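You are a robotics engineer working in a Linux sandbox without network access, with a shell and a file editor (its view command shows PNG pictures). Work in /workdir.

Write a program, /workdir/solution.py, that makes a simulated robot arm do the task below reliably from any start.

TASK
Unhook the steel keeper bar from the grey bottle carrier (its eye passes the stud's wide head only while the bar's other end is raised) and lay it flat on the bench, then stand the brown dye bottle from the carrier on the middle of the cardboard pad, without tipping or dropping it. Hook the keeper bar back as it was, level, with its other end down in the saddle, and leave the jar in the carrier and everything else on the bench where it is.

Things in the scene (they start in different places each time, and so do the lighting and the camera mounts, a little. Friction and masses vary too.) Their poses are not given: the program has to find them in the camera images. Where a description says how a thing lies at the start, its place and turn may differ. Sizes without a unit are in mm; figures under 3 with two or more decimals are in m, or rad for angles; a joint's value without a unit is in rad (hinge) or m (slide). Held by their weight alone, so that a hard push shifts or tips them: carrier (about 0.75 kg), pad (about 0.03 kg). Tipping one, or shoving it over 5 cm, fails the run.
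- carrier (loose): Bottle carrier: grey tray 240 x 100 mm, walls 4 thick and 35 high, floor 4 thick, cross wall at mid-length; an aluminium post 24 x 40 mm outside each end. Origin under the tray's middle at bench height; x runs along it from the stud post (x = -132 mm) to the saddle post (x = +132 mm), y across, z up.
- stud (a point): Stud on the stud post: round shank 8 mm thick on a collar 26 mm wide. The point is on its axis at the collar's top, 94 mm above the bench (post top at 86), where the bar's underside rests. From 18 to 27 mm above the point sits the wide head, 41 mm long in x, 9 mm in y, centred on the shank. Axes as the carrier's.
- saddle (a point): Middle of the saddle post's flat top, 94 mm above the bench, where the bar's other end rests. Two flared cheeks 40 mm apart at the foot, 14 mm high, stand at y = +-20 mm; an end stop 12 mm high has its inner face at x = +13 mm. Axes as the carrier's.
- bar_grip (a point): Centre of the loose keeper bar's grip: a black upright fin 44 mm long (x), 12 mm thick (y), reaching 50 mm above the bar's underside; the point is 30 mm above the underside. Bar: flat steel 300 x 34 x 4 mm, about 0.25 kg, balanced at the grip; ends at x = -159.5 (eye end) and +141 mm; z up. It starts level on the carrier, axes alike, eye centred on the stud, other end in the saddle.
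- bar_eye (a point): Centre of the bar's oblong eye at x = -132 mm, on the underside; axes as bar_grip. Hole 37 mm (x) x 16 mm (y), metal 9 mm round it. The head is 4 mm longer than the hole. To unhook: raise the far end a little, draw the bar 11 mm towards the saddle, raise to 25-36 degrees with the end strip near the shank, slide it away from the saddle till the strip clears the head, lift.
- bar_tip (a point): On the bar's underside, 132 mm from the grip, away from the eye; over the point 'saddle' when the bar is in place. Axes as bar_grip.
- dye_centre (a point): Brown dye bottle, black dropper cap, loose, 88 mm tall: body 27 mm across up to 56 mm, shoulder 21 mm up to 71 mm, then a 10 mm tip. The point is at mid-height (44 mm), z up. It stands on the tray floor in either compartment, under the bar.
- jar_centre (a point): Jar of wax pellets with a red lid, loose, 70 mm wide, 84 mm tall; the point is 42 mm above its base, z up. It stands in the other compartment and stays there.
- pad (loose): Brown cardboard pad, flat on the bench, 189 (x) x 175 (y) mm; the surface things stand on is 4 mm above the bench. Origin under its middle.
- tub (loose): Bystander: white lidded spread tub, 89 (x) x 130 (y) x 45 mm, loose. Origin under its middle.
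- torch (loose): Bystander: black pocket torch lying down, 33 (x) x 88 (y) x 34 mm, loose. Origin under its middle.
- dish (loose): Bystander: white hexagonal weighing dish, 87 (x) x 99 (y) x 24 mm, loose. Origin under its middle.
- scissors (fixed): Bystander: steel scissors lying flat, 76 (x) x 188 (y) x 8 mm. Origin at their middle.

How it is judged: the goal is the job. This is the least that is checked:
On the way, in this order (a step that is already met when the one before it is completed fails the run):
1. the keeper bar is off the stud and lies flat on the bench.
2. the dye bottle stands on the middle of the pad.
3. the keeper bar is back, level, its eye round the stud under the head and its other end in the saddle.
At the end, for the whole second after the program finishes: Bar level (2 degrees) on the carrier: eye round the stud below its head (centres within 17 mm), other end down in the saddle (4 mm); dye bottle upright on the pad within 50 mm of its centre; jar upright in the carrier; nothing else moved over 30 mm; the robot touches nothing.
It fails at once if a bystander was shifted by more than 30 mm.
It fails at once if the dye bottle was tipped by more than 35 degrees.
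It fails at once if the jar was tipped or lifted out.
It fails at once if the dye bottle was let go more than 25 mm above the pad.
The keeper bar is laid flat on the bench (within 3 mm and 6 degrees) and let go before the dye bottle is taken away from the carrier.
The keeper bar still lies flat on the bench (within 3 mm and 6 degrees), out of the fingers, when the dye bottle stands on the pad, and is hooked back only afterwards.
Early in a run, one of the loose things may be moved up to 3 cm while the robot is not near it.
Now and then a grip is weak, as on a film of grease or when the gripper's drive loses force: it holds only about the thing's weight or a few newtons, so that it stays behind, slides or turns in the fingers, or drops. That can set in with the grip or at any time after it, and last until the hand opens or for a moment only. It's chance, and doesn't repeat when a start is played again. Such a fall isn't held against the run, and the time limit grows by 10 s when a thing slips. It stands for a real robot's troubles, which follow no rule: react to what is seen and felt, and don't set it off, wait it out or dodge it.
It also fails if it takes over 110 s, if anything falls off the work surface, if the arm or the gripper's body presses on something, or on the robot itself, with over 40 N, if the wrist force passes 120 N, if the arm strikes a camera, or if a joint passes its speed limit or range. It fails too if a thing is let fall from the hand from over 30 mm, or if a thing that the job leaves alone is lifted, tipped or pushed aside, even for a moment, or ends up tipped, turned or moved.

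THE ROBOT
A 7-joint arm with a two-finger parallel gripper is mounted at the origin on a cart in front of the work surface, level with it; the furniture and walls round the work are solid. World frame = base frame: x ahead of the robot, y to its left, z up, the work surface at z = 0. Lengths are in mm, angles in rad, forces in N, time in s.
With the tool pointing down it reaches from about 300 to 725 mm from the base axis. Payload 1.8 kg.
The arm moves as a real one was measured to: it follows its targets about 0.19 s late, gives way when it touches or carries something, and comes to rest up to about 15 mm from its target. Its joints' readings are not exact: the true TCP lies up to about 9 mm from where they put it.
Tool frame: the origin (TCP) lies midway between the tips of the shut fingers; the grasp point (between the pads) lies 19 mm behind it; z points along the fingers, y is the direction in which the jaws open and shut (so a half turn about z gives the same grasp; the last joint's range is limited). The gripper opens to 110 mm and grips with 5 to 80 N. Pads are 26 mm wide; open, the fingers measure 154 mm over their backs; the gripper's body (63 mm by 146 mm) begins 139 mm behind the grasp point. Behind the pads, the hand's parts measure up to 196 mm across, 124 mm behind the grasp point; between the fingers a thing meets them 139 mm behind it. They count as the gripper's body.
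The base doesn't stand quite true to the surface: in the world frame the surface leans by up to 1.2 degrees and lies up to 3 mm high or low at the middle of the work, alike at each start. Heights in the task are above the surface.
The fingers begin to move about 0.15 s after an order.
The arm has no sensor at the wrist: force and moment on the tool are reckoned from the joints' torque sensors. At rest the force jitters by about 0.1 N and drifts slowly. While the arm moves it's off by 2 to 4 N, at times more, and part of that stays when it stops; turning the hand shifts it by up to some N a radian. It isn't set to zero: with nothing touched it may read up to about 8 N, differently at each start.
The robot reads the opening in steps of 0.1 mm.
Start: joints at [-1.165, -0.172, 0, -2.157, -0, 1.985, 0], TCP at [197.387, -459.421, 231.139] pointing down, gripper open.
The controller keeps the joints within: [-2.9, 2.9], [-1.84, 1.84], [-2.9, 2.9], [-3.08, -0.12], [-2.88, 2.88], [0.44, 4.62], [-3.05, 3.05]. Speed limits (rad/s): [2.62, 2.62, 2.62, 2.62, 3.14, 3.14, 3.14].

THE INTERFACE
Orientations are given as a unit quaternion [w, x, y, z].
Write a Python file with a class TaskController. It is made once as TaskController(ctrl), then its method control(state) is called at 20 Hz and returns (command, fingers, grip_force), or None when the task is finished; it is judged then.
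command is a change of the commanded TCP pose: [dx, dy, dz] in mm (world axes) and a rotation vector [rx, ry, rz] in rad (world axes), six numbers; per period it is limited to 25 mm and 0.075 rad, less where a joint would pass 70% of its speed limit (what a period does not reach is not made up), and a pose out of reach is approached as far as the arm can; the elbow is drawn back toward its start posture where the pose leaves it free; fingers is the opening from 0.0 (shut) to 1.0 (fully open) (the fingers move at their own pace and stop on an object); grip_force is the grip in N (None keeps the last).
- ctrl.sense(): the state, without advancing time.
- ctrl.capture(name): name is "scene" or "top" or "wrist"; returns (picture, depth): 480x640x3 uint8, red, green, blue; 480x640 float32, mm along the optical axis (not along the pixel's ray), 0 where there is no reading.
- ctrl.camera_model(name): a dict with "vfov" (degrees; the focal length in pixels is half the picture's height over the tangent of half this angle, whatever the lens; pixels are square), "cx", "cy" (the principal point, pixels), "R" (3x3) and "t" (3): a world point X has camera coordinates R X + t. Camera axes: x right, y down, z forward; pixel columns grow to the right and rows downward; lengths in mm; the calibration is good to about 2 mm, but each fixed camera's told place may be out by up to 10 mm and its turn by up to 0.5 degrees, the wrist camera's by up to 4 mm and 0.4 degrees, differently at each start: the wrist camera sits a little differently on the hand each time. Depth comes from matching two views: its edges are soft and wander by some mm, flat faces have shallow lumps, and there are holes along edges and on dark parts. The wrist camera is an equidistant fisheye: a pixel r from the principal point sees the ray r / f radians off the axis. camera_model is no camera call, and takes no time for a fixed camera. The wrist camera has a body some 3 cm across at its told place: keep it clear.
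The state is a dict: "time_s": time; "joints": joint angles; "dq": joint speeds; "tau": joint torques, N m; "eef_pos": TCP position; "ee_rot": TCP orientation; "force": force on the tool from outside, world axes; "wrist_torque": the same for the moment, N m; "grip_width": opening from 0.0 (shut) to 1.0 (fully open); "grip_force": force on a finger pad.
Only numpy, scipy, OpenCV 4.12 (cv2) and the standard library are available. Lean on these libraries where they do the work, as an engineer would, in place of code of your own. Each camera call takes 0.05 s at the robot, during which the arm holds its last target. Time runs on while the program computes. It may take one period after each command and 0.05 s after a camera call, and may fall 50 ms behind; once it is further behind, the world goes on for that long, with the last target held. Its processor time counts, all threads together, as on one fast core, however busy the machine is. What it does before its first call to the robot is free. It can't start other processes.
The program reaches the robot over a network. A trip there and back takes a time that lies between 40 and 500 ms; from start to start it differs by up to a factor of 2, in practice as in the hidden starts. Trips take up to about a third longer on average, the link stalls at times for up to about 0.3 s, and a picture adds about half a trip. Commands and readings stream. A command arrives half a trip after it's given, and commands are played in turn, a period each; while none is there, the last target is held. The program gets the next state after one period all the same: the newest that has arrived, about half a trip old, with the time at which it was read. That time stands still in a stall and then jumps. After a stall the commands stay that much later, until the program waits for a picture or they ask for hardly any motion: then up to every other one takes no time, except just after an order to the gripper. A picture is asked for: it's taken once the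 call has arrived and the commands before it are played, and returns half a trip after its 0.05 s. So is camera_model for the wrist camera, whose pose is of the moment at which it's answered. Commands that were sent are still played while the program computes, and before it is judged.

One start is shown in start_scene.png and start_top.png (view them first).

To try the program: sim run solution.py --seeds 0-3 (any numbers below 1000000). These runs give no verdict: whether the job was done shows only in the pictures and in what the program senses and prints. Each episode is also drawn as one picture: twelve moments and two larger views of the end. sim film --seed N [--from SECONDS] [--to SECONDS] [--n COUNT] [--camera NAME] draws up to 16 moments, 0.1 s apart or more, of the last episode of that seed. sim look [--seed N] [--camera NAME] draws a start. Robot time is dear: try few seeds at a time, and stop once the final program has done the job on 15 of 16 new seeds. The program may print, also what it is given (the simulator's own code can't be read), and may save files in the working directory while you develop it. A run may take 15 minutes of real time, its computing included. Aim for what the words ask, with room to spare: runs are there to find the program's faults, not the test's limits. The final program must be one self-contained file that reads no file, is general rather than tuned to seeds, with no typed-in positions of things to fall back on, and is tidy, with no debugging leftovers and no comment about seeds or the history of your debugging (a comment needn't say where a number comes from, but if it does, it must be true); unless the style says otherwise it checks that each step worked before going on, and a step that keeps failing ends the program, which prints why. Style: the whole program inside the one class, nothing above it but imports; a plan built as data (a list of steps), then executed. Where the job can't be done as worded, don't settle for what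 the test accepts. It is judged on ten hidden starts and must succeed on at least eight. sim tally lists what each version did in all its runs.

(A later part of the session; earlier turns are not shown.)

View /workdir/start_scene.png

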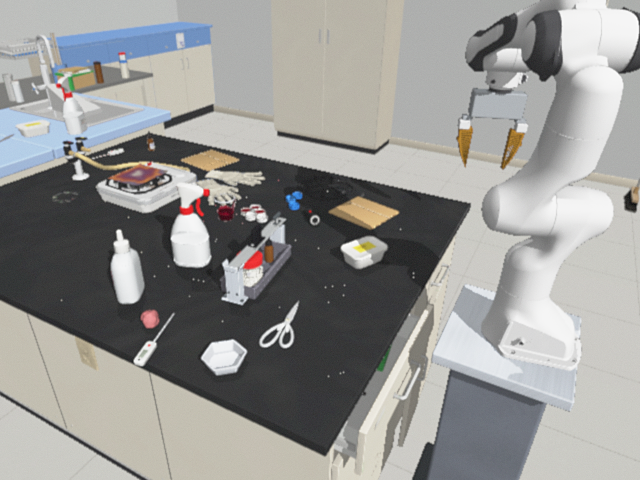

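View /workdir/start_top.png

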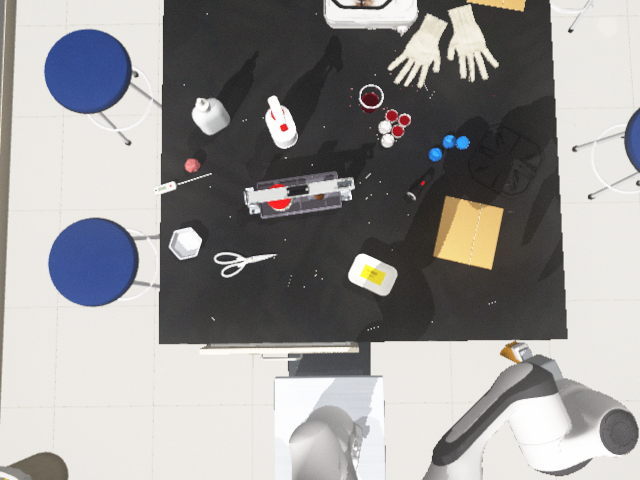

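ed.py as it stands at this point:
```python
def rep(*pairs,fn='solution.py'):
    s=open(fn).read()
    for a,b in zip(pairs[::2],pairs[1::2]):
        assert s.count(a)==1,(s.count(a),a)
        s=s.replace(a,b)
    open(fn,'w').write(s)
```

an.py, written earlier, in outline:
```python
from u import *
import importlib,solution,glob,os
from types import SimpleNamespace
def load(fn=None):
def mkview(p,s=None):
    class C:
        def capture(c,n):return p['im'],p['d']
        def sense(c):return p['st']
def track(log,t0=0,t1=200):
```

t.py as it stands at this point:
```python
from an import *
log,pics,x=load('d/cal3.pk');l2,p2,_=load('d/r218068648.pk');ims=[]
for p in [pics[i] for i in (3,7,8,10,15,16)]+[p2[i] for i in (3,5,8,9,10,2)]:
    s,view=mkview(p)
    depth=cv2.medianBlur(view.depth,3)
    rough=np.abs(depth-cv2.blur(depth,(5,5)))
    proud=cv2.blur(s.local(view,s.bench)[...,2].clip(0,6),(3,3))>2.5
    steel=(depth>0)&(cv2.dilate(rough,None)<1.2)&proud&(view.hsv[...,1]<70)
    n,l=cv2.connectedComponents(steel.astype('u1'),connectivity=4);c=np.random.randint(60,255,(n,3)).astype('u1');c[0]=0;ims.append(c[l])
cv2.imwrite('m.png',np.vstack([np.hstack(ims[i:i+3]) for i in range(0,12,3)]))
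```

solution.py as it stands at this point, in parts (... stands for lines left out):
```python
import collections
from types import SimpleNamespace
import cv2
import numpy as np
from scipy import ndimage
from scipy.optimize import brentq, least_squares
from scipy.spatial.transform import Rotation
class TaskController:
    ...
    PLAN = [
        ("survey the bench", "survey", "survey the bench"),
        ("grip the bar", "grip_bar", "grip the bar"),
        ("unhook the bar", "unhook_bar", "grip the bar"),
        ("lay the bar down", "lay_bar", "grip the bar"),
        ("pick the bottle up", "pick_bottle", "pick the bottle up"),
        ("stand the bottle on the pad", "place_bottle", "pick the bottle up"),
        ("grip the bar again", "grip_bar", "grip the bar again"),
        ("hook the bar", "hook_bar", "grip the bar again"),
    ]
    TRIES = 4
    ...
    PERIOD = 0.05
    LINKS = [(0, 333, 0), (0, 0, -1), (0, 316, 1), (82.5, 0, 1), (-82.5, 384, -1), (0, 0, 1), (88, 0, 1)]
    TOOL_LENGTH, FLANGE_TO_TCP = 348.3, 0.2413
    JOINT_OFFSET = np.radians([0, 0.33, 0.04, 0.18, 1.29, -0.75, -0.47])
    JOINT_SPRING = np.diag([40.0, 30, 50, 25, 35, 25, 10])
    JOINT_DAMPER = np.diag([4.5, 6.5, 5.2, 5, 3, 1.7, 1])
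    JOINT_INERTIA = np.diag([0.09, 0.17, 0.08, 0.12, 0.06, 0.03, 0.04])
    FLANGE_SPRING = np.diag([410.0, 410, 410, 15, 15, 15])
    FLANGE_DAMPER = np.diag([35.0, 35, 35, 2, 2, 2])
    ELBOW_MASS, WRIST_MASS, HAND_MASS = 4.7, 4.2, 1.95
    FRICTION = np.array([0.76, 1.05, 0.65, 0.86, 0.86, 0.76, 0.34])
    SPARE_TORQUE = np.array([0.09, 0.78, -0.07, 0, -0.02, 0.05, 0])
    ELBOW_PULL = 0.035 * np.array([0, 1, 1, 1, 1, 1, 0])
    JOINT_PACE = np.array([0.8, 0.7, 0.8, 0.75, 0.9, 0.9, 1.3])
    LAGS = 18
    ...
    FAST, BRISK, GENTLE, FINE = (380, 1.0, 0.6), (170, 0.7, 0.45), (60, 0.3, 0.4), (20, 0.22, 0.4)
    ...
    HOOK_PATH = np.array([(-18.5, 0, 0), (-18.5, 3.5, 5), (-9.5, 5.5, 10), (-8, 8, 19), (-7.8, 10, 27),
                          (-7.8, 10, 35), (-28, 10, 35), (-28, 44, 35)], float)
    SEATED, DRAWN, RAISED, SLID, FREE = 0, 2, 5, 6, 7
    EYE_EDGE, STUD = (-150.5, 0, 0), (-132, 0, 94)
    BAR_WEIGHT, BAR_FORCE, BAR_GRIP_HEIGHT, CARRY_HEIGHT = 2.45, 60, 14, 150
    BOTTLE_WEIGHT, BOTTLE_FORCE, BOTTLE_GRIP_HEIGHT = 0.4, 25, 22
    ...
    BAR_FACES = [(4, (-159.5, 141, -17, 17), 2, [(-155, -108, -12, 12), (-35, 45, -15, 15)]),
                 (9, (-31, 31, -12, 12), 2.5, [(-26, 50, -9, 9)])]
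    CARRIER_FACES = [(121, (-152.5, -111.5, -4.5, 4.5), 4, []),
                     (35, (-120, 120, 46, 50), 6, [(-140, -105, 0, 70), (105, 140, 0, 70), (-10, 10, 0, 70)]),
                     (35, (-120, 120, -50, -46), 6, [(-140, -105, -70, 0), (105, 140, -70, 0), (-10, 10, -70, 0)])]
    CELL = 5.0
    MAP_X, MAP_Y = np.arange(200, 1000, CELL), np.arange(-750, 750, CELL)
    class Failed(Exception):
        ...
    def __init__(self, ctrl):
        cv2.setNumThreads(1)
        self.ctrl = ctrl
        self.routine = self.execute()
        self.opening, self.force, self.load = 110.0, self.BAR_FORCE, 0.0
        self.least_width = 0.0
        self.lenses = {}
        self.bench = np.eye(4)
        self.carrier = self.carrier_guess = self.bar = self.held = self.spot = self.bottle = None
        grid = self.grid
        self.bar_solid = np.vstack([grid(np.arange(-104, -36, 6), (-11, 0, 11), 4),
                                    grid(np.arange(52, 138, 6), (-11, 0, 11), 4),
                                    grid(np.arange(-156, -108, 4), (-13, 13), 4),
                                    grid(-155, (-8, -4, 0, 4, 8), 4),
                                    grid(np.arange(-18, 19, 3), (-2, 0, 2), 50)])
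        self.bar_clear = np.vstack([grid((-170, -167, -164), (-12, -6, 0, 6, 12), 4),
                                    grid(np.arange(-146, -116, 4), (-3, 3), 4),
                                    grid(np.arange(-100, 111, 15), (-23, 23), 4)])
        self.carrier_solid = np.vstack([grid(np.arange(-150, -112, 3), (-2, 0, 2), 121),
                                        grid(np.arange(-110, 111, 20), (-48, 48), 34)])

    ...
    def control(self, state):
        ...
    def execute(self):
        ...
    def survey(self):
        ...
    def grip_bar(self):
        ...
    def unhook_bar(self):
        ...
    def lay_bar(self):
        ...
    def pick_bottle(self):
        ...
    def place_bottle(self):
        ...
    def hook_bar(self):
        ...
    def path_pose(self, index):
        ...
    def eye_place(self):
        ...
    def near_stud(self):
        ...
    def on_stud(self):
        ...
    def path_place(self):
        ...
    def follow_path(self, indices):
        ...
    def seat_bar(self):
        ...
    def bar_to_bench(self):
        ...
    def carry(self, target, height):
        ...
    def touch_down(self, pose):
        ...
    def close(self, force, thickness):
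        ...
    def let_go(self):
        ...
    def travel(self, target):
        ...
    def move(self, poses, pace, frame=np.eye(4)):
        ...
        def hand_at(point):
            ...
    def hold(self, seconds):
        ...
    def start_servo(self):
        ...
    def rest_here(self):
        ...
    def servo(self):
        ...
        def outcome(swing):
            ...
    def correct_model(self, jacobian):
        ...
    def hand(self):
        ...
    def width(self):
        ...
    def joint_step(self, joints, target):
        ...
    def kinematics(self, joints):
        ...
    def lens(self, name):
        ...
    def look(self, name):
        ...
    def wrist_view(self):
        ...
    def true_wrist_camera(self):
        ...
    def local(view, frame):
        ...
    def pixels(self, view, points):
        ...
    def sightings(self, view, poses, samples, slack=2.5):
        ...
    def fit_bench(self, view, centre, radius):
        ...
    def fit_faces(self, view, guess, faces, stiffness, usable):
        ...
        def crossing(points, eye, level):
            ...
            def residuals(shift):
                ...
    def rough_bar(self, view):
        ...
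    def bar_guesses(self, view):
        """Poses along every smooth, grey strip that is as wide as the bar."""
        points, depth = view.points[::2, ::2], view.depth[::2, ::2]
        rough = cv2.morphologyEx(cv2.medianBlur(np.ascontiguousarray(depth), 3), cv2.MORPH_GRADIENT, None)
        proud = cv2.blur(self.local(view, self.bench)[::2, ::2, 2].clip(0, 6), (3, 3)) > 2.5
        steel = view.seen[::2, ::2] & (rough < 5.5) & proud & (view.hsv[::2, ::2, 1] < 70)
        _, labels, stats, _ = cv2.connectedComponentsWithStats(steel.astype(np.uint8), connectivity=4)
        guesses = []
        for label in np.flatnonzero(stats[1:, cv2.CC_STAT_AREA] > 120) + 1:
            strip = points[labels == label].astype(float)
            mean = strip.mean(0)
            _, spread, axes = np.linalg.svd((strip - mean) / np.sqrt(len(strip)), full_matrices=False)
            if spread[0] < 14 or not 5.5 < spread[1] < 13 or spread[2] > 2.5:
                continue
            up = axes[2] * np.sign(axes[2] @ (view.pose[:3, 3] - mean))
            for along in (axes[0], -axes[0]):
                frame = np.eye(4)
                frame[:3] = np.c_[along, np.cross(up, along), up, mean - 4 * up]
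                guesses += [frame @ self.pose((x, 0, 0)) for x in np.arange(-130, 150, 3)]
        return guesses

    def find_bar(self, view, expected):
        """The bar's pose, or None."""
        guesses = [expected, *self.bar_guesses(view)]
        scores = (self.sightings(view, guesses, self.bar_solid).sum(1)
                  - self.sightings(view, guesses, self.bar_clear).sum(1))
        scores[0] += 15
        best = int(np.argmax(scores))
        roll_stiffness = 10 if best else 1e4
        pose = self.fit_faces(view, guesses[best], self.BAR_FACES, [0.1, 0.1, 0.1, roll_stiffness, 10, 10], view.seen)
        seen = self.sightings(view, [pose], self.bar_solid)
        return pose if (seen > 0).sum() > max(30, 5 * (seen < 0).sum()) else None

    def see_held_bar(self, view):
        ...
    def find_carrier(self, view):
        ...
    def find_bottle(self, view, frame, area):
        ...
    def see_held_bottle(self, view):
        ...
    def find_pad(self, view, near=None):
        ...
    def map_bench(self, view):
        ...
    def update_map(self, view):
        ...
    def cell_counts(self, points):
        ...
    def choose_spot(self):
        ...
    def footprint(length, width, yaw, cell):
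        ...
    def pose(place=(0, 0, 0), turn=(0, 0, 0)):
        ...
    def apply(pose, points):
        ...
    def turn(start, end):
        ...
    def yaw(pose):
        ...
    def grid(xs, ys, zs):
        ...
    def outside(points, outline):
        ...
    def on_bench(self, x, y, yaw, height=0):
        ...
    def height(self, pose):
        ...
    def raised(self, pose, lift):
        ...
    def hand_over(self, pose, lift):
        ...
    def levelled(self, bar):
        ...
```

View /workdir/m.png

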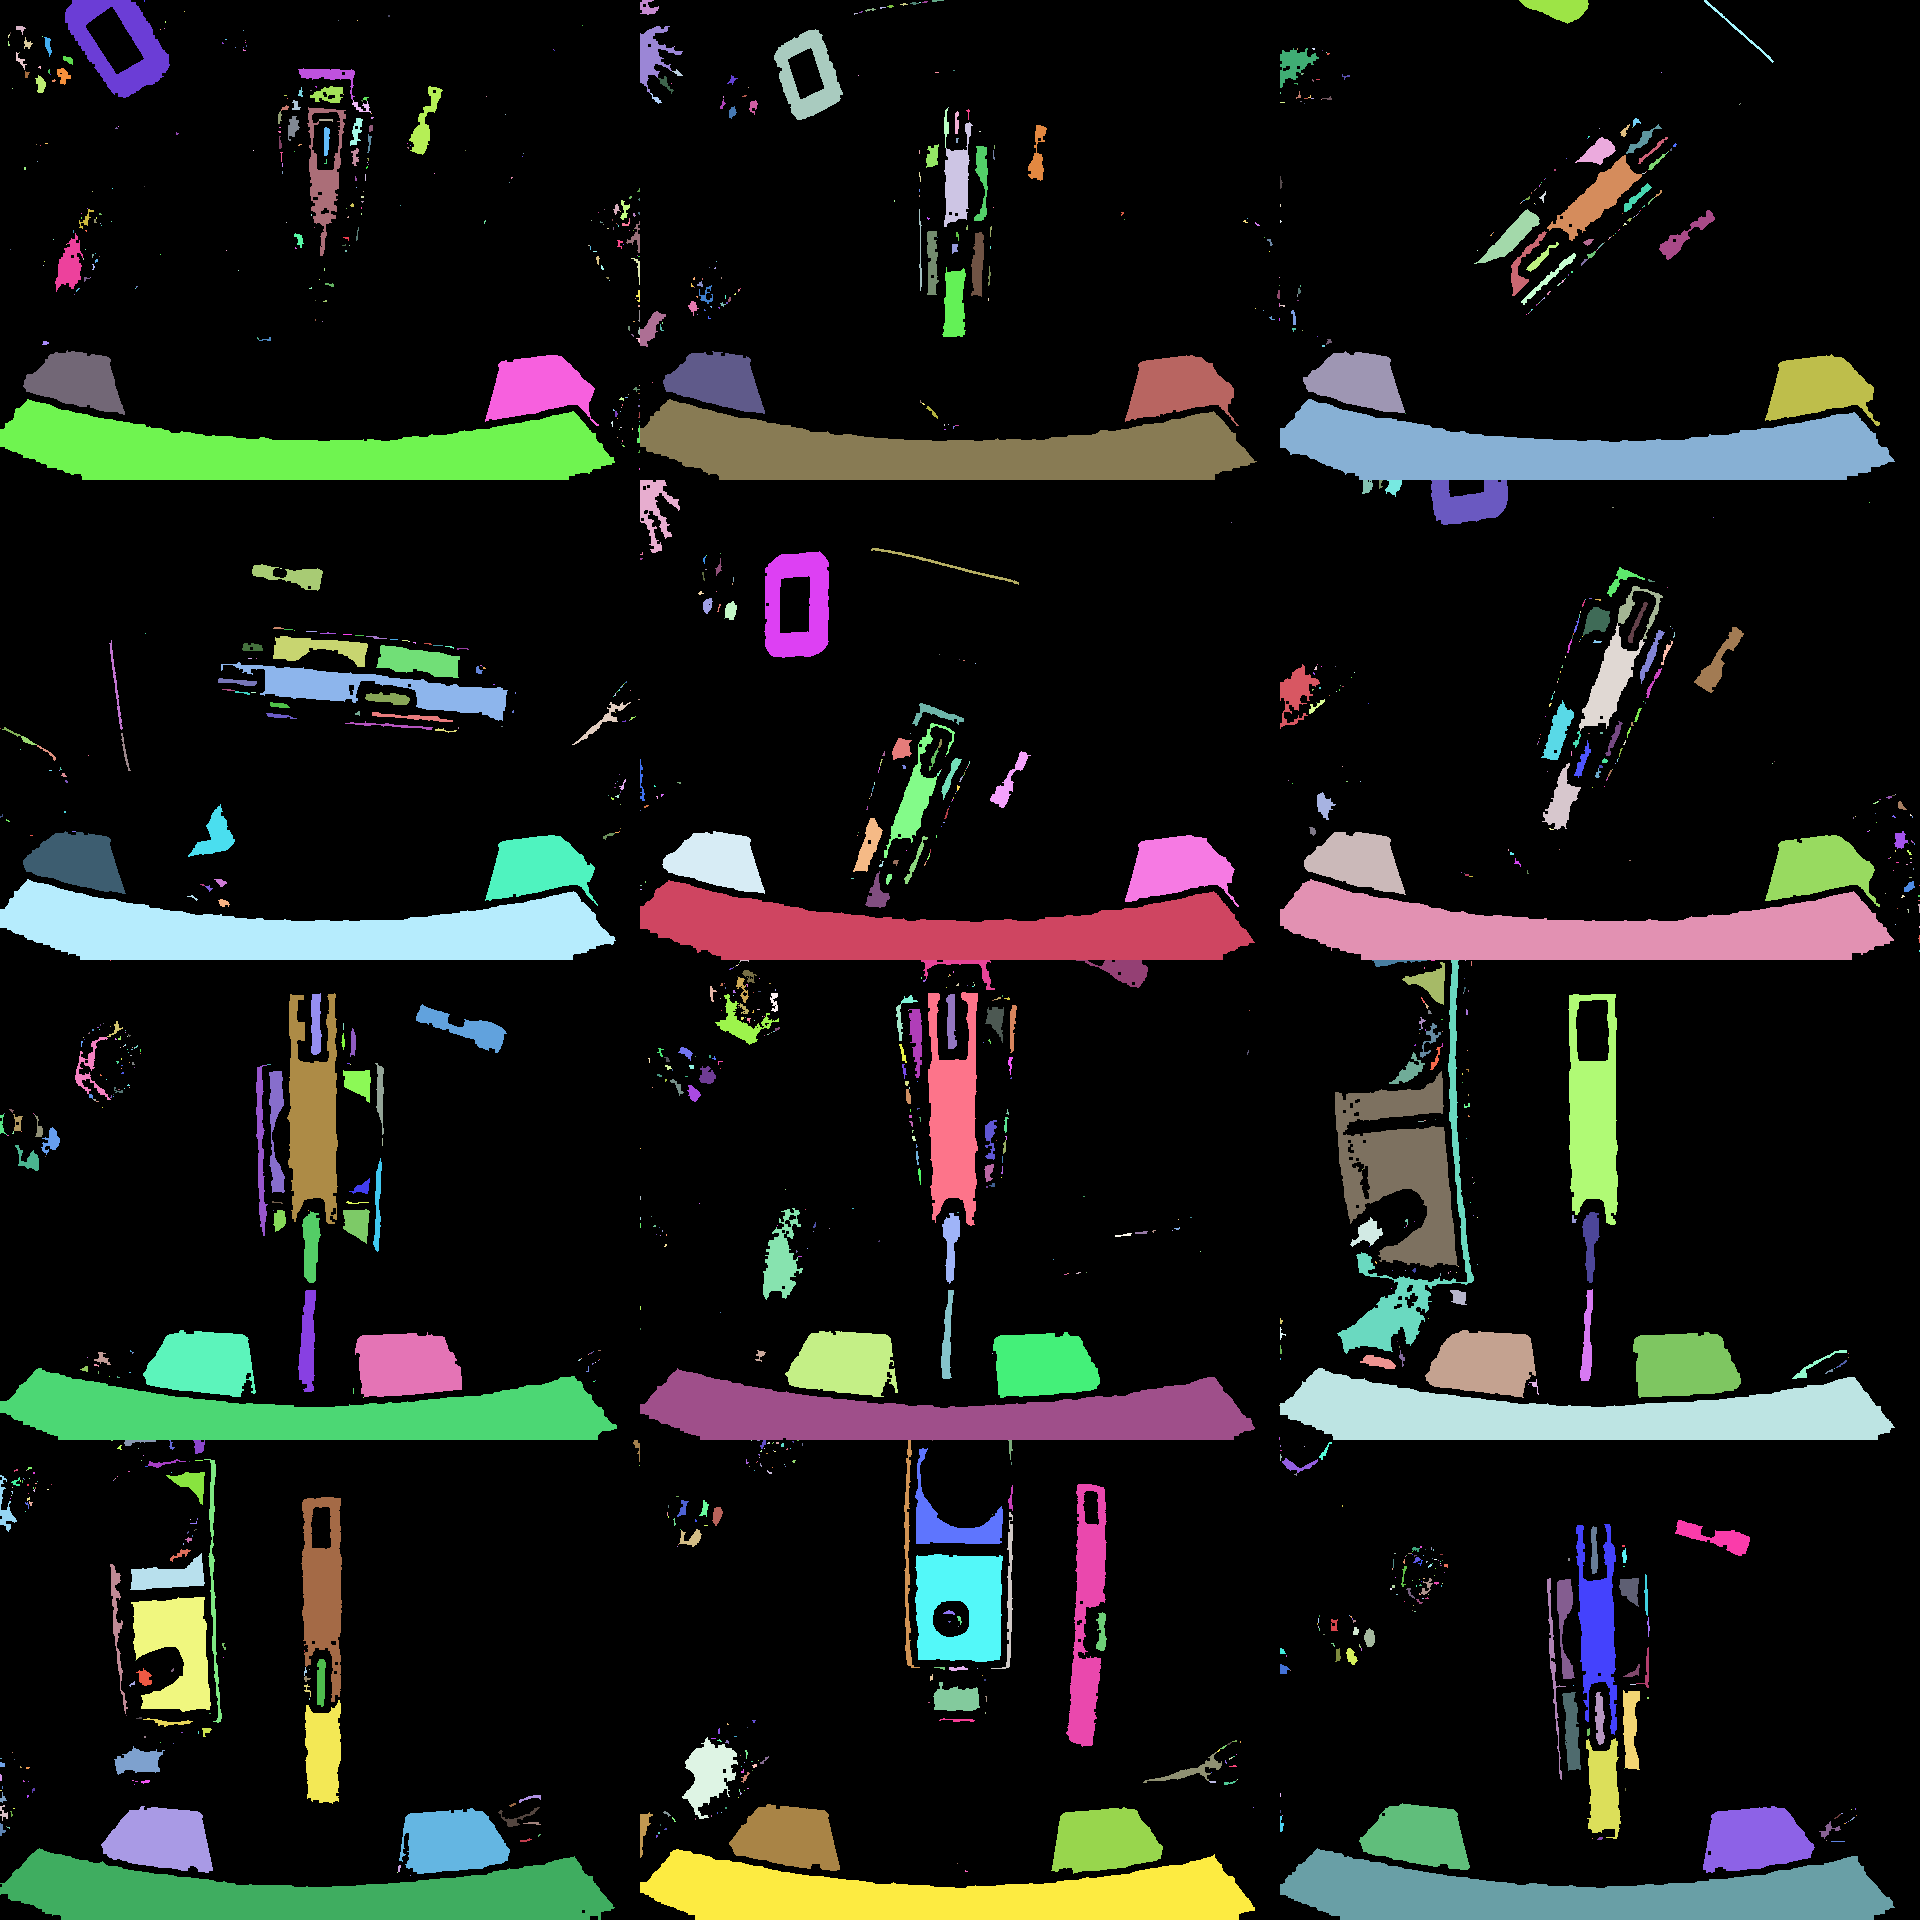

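```bash
cd /workdir; python3 - <<'E'
from ed import rep
s=open('solution.py').read()
a=s.index("        points, depth = view.points[::2, ::2]");b=s.index("            up = axes[2]")
rep(s[a:b],"""        depth = cv2.medianBlur(view.depth, 3)
        smooth = cv2.dilate(np.abs(depth - cv2.blur(depth, (5, 5))), None) < 1.2
        proud = cv2.blur(self.local(view, self.bench)[..., 2].clip(0, 6), (3, 3)) > 2.5
        steel = (depth > 0) & smooth & proud & (view.hsv[..., 1] < 70)
        labels = cv2.connectedComponents(steel.astype(np.uint8), connectivity=4)[1][::2, ::2] * view.seen[::2, ::2]
        guesses = []
        for label in np.flatnonzero(np.bincount(labels.ravel())[1:] > 120) + 1:
            strip = keep = view.points[::2, ::2][labels == label].astype(float)
            for _ in range(4):
                mean = keep.mean(0)
                _, spread, axes = np.linalg.svd((keep - mean) / np.sqrt(len(keep)), full_matrices=False)
                keep = strip[np.abs((strip - mean) @ axes[2]) <= 1.7 * spread[2]]
            if spread[0] < 14 or not 5.5 < spread[1] < 13 or spread[2] > 2:
                continue
""",
"""        scores = (self.sightings(view, guesses, self.bar_solid).sum(1)
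""","""        scores = (self.sightings(view, guesses, self.bar_solid, 4).sum(1)
""",
"""        seen = self.sightings(view, [pose], self.bar_solid)
        return pose if (seen > 0).sum() > max(30, 5 * (seen < 0).sum()) else None
""","""        seen = self.sightings(view, [pose], self.bar_solid, 3.5)
        return pose if (seen > 0).sum() > max(30, 8 * (seen < 0).sum()) else None
""",
"grid(np.arange(-18, 19, 3), (-2, 0, 2), 50)","grid(np.arange(-18, 19, 3), (-2, 0, 2), 49)")
E
cat > t.py <<'E'
from an import *
import time
inv=np.linalg.inv
log,pics,x=load('d/cal3.pk');out=[]
s,v=mkview(pics[2]);B=s.find_bar(v,s.bar)
f=lambda T:np.r_[T[:3,3],np.degrees(s.turn(np.eye(4),T))]
for i,p in enumerate(pics[2:],2):
    s,v=mkview(p);t1=time.time();b=s.find_bar(v,B@s.pose((20,20,0)));print(i,None if b is None else f(inv(B)@b),round(time.time()-t1,2))
E
OMP_NUM_THREADS=1 python3 t.py; cat solution.py wrap.txt > dev.py; sim run dev.py --seeds 0; python3 an.py
```

View /workdir/p.png

View /workdir/m.png

```text
2 [ 0.  0.  0. -0. -0.  0.] 0.08
3 None 0.06
4 [ 2.35 -0.58 -0.77 -1.29  0.05  0.28] 0.05
5 [-1.9  -0.49 -0.09  2.36  0.19 -0.06] 0.07
6 [-1.9   1.17  2.34 -2.62  0.17 -0.2 ] 0.07
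7 [-1.87  0.24  0.76 -0.11  0.1   0.04] 0.05
8 [-1.33 -0.27 -0.23  1.7   0.16 -0.23] 0.07
9 [-2.36  0.92 -0.51 -2.9   0.69  0.3 ] 0.08
10 [-1.65  0.38 -0.4  -2.02  0.51 -0.05] 0.07
11 [-3.06  1.36 -0.04 -2.02  0.5   0.06] 0.08
12 [-4.18  2.29  1.2  -2.82  0.59 -0.43] 0.08
13 [ 1.43  1.09  0.29 -2.17  0.4   0.48] 0.07
14 [-0.81 -0.21  0.21 -2.3   0.18  0.03] 0.07
15 [-1.55 -3.77  0.24  1.21 -0.21 -0.35] 0.08
16 [-2.49 -0.37 -0.41  0.73 -0.2  -0.02] 0.09
17 [ 1.3  -0.54 -0.56  1.33  0.05 -0.04] 0.08
18 [-2.96  0.18 -0.22  0.86  0.04  0.2 ] 0.09
19 [-0.43  0.75 -1.2   1.01  0.21 -0.02] 0.09
20 [-1.5  -0.01  0.84  1.76 -0.32  0.12] 0.07
21 [-2.34  0.77  0.17  2.27 -0.03  0.15] 0.06
22 [-2.97  0.78  0.26  0.68 -0.15  0.26] 0.07
23 [-2.15 -0.87  1.3   0.63 -0.21  0.  ] 0.08
24 [-2.34 -1.61  1.29  0.28 -0.15  0.11] 0.08
seed 0: ran (76.61 s, 2.1 s of it while the program computed)
  peaks (forces smoothed over 0.04 s; joint_speed as a share of its limit): {'wrist_N': 4.31, 'joint_speed': 0.42}
  printed:
    0.0 == survey
    0.7 == grip_bar
    3.5 stud d [-0.6, 0.3, 0.4, -0.4, -0.1, -0.2] eye [-17.9, -0.4, -0.4] -0.1
    5.9 held d [0.6, -0.2, -0.4, 0.0, -0.1, 0.2] abs [0.6, -0.1, -13.9, -0.0, -0.1, 0.3] False
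    5.9 stud d [1.6, 0.3, -0.8, -0.0, -0.0, 0.5] eye [-18.9, -1.3, -0.3] 0.0
    5.9 == unhook_bar
    7.9 held d [-0.2, 0.0, -0.1, 0.0, 0.1, 0.0] abs [0.4, -0.0, -14.0, -0.0, -0.0, 0.3] False
    7.9 stud d [-1.5, 0.2, 0.6, 0.0, -0.1, -0.2] eye [-8.1, -0.3, 4.5] 9.9
    10.8 held d [0.2, -0.2, -0.0, -0.0, 0.1, -0.1] abs [0.6, -0.2, -14.0, -0.0, 0.0, 0.1] False
    10.8 stud d [-2.1, -0.5, 0.6, 0.0, -0.1, 0.1] eye [-5.1, 0.6, 10.0] 35.0
    14.7 held d [-0.0, 0.0, -0.0, 0.0, -0.0, 0.0] abs [0.6, -0.2, -14.0, -0.0, 0.0, 0.2] False
    14.7 == lay_bar
    17.9 held d [-0.2, 0.1, 0.0, 0.0, -0.0, 0.0] abs [0.4, -0.1, -14.0, -0.0, -0.0, 0.2] False
    21.3 == pick_bottle
    27.2 bottle d [-0.0, 0.0, 0.0, -0.0, -0.0, -0.0] False
    27.2 == place_bottle
    32.5 bottle d [-0.0, 0.0, 0.0, -0.0, -0.0, -0.0] False
    36.2 == grip_bar
    41.5 held d [0.3, -0.0, -0.7, 0.0, 0.0, 0.1] abs [0.2, -0.0, -14.7, -0.0, 0.1, 0.2] False
    41.5 == hook_bar
    44.5 held d [0.2, 0.1, 0.1, 0.0, -0.1, 0.1] abs [0.4, 0.1, -14.6, -0.0, -0.0, 0.3] False
    44.5 stud d [-1.2, 0.1, 0.4, -0.0, -0.1, -0.2] eye [-26.5, 31.9, 42.4] 34.9
    48.2 held d [-5.1, -0.1, -4.0, -0.1, 2.4, -0.1] abs [-4.8, -0.0, -18.6, -0.1, 2.4, 0.2] True
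    48.2 stud d [0.2, 0.2, -0.2, 0.0, 0.1, 0.2] eye [-33.4, 0.1, 8.4] 32.7
    53.4 held d [0.3, -0.3, -0.2, 0.0, -0.1, -0.1] abs [-4.5, -0.3, -18.9, -0.1, 2.3, 0.1] False
    55.1 s: could not hook the bar: the eye missed the stud
    56.4 == grip_bar
    59.9 held d [0.9, -0.1, -0.9, 0.0, 0.1, 0.0] abs [1.0, -0.0, -15.3, -0.0, 0.1, 0.0] False
    59.9 == hook_bar
    62.9 held d [-0.0, 0.2, 0.1, 0.0, 0.1, 0.1] abs [1.0, 0.1, -15.2, -0.0, 0.2, 0.2] False
    62.9 stud d [1.2, -0.1, 0.4, 0.0, 0.1, -0.1] eye [-29.4, 32.0, 42.4] 34.9
    66.7 held d [-0.1, 0.0, 0.0, 0.0, -0.0, -0.0] abs [0.8, 0.1, -15.2, -0.0, 0.1, 0.1] False
    66.7 stud d [-1.5, -0.1, -1.3, -0.0, -0.0, 0.1] eye [-26.4, 0.2, 9.7] 35.0
    70.7 held d [0.1, 0.0, -0.1, -0.0, -0.1, 0.1] abs [0.9, 0.2, -15.3, -0.0, 0.1, 0.2] False
    70.7 stud d [4.1, -0.1, 0.1, -0.0, 0.1, 0.0] eye [-13.6, 0.0, 5.4] 10.1
    75.1 stud d [0.2, -0.0, 0.5, -0.0, 0.1, 0.2] eye [-18.7, 0.1, -0.5] 0.1
    Done: the bottle is on the pad and the bar is hooked back.
    d/r218344743.pk
seed 0 drawn, picture: /workdir/pics/film_7_0.png
1 run
```

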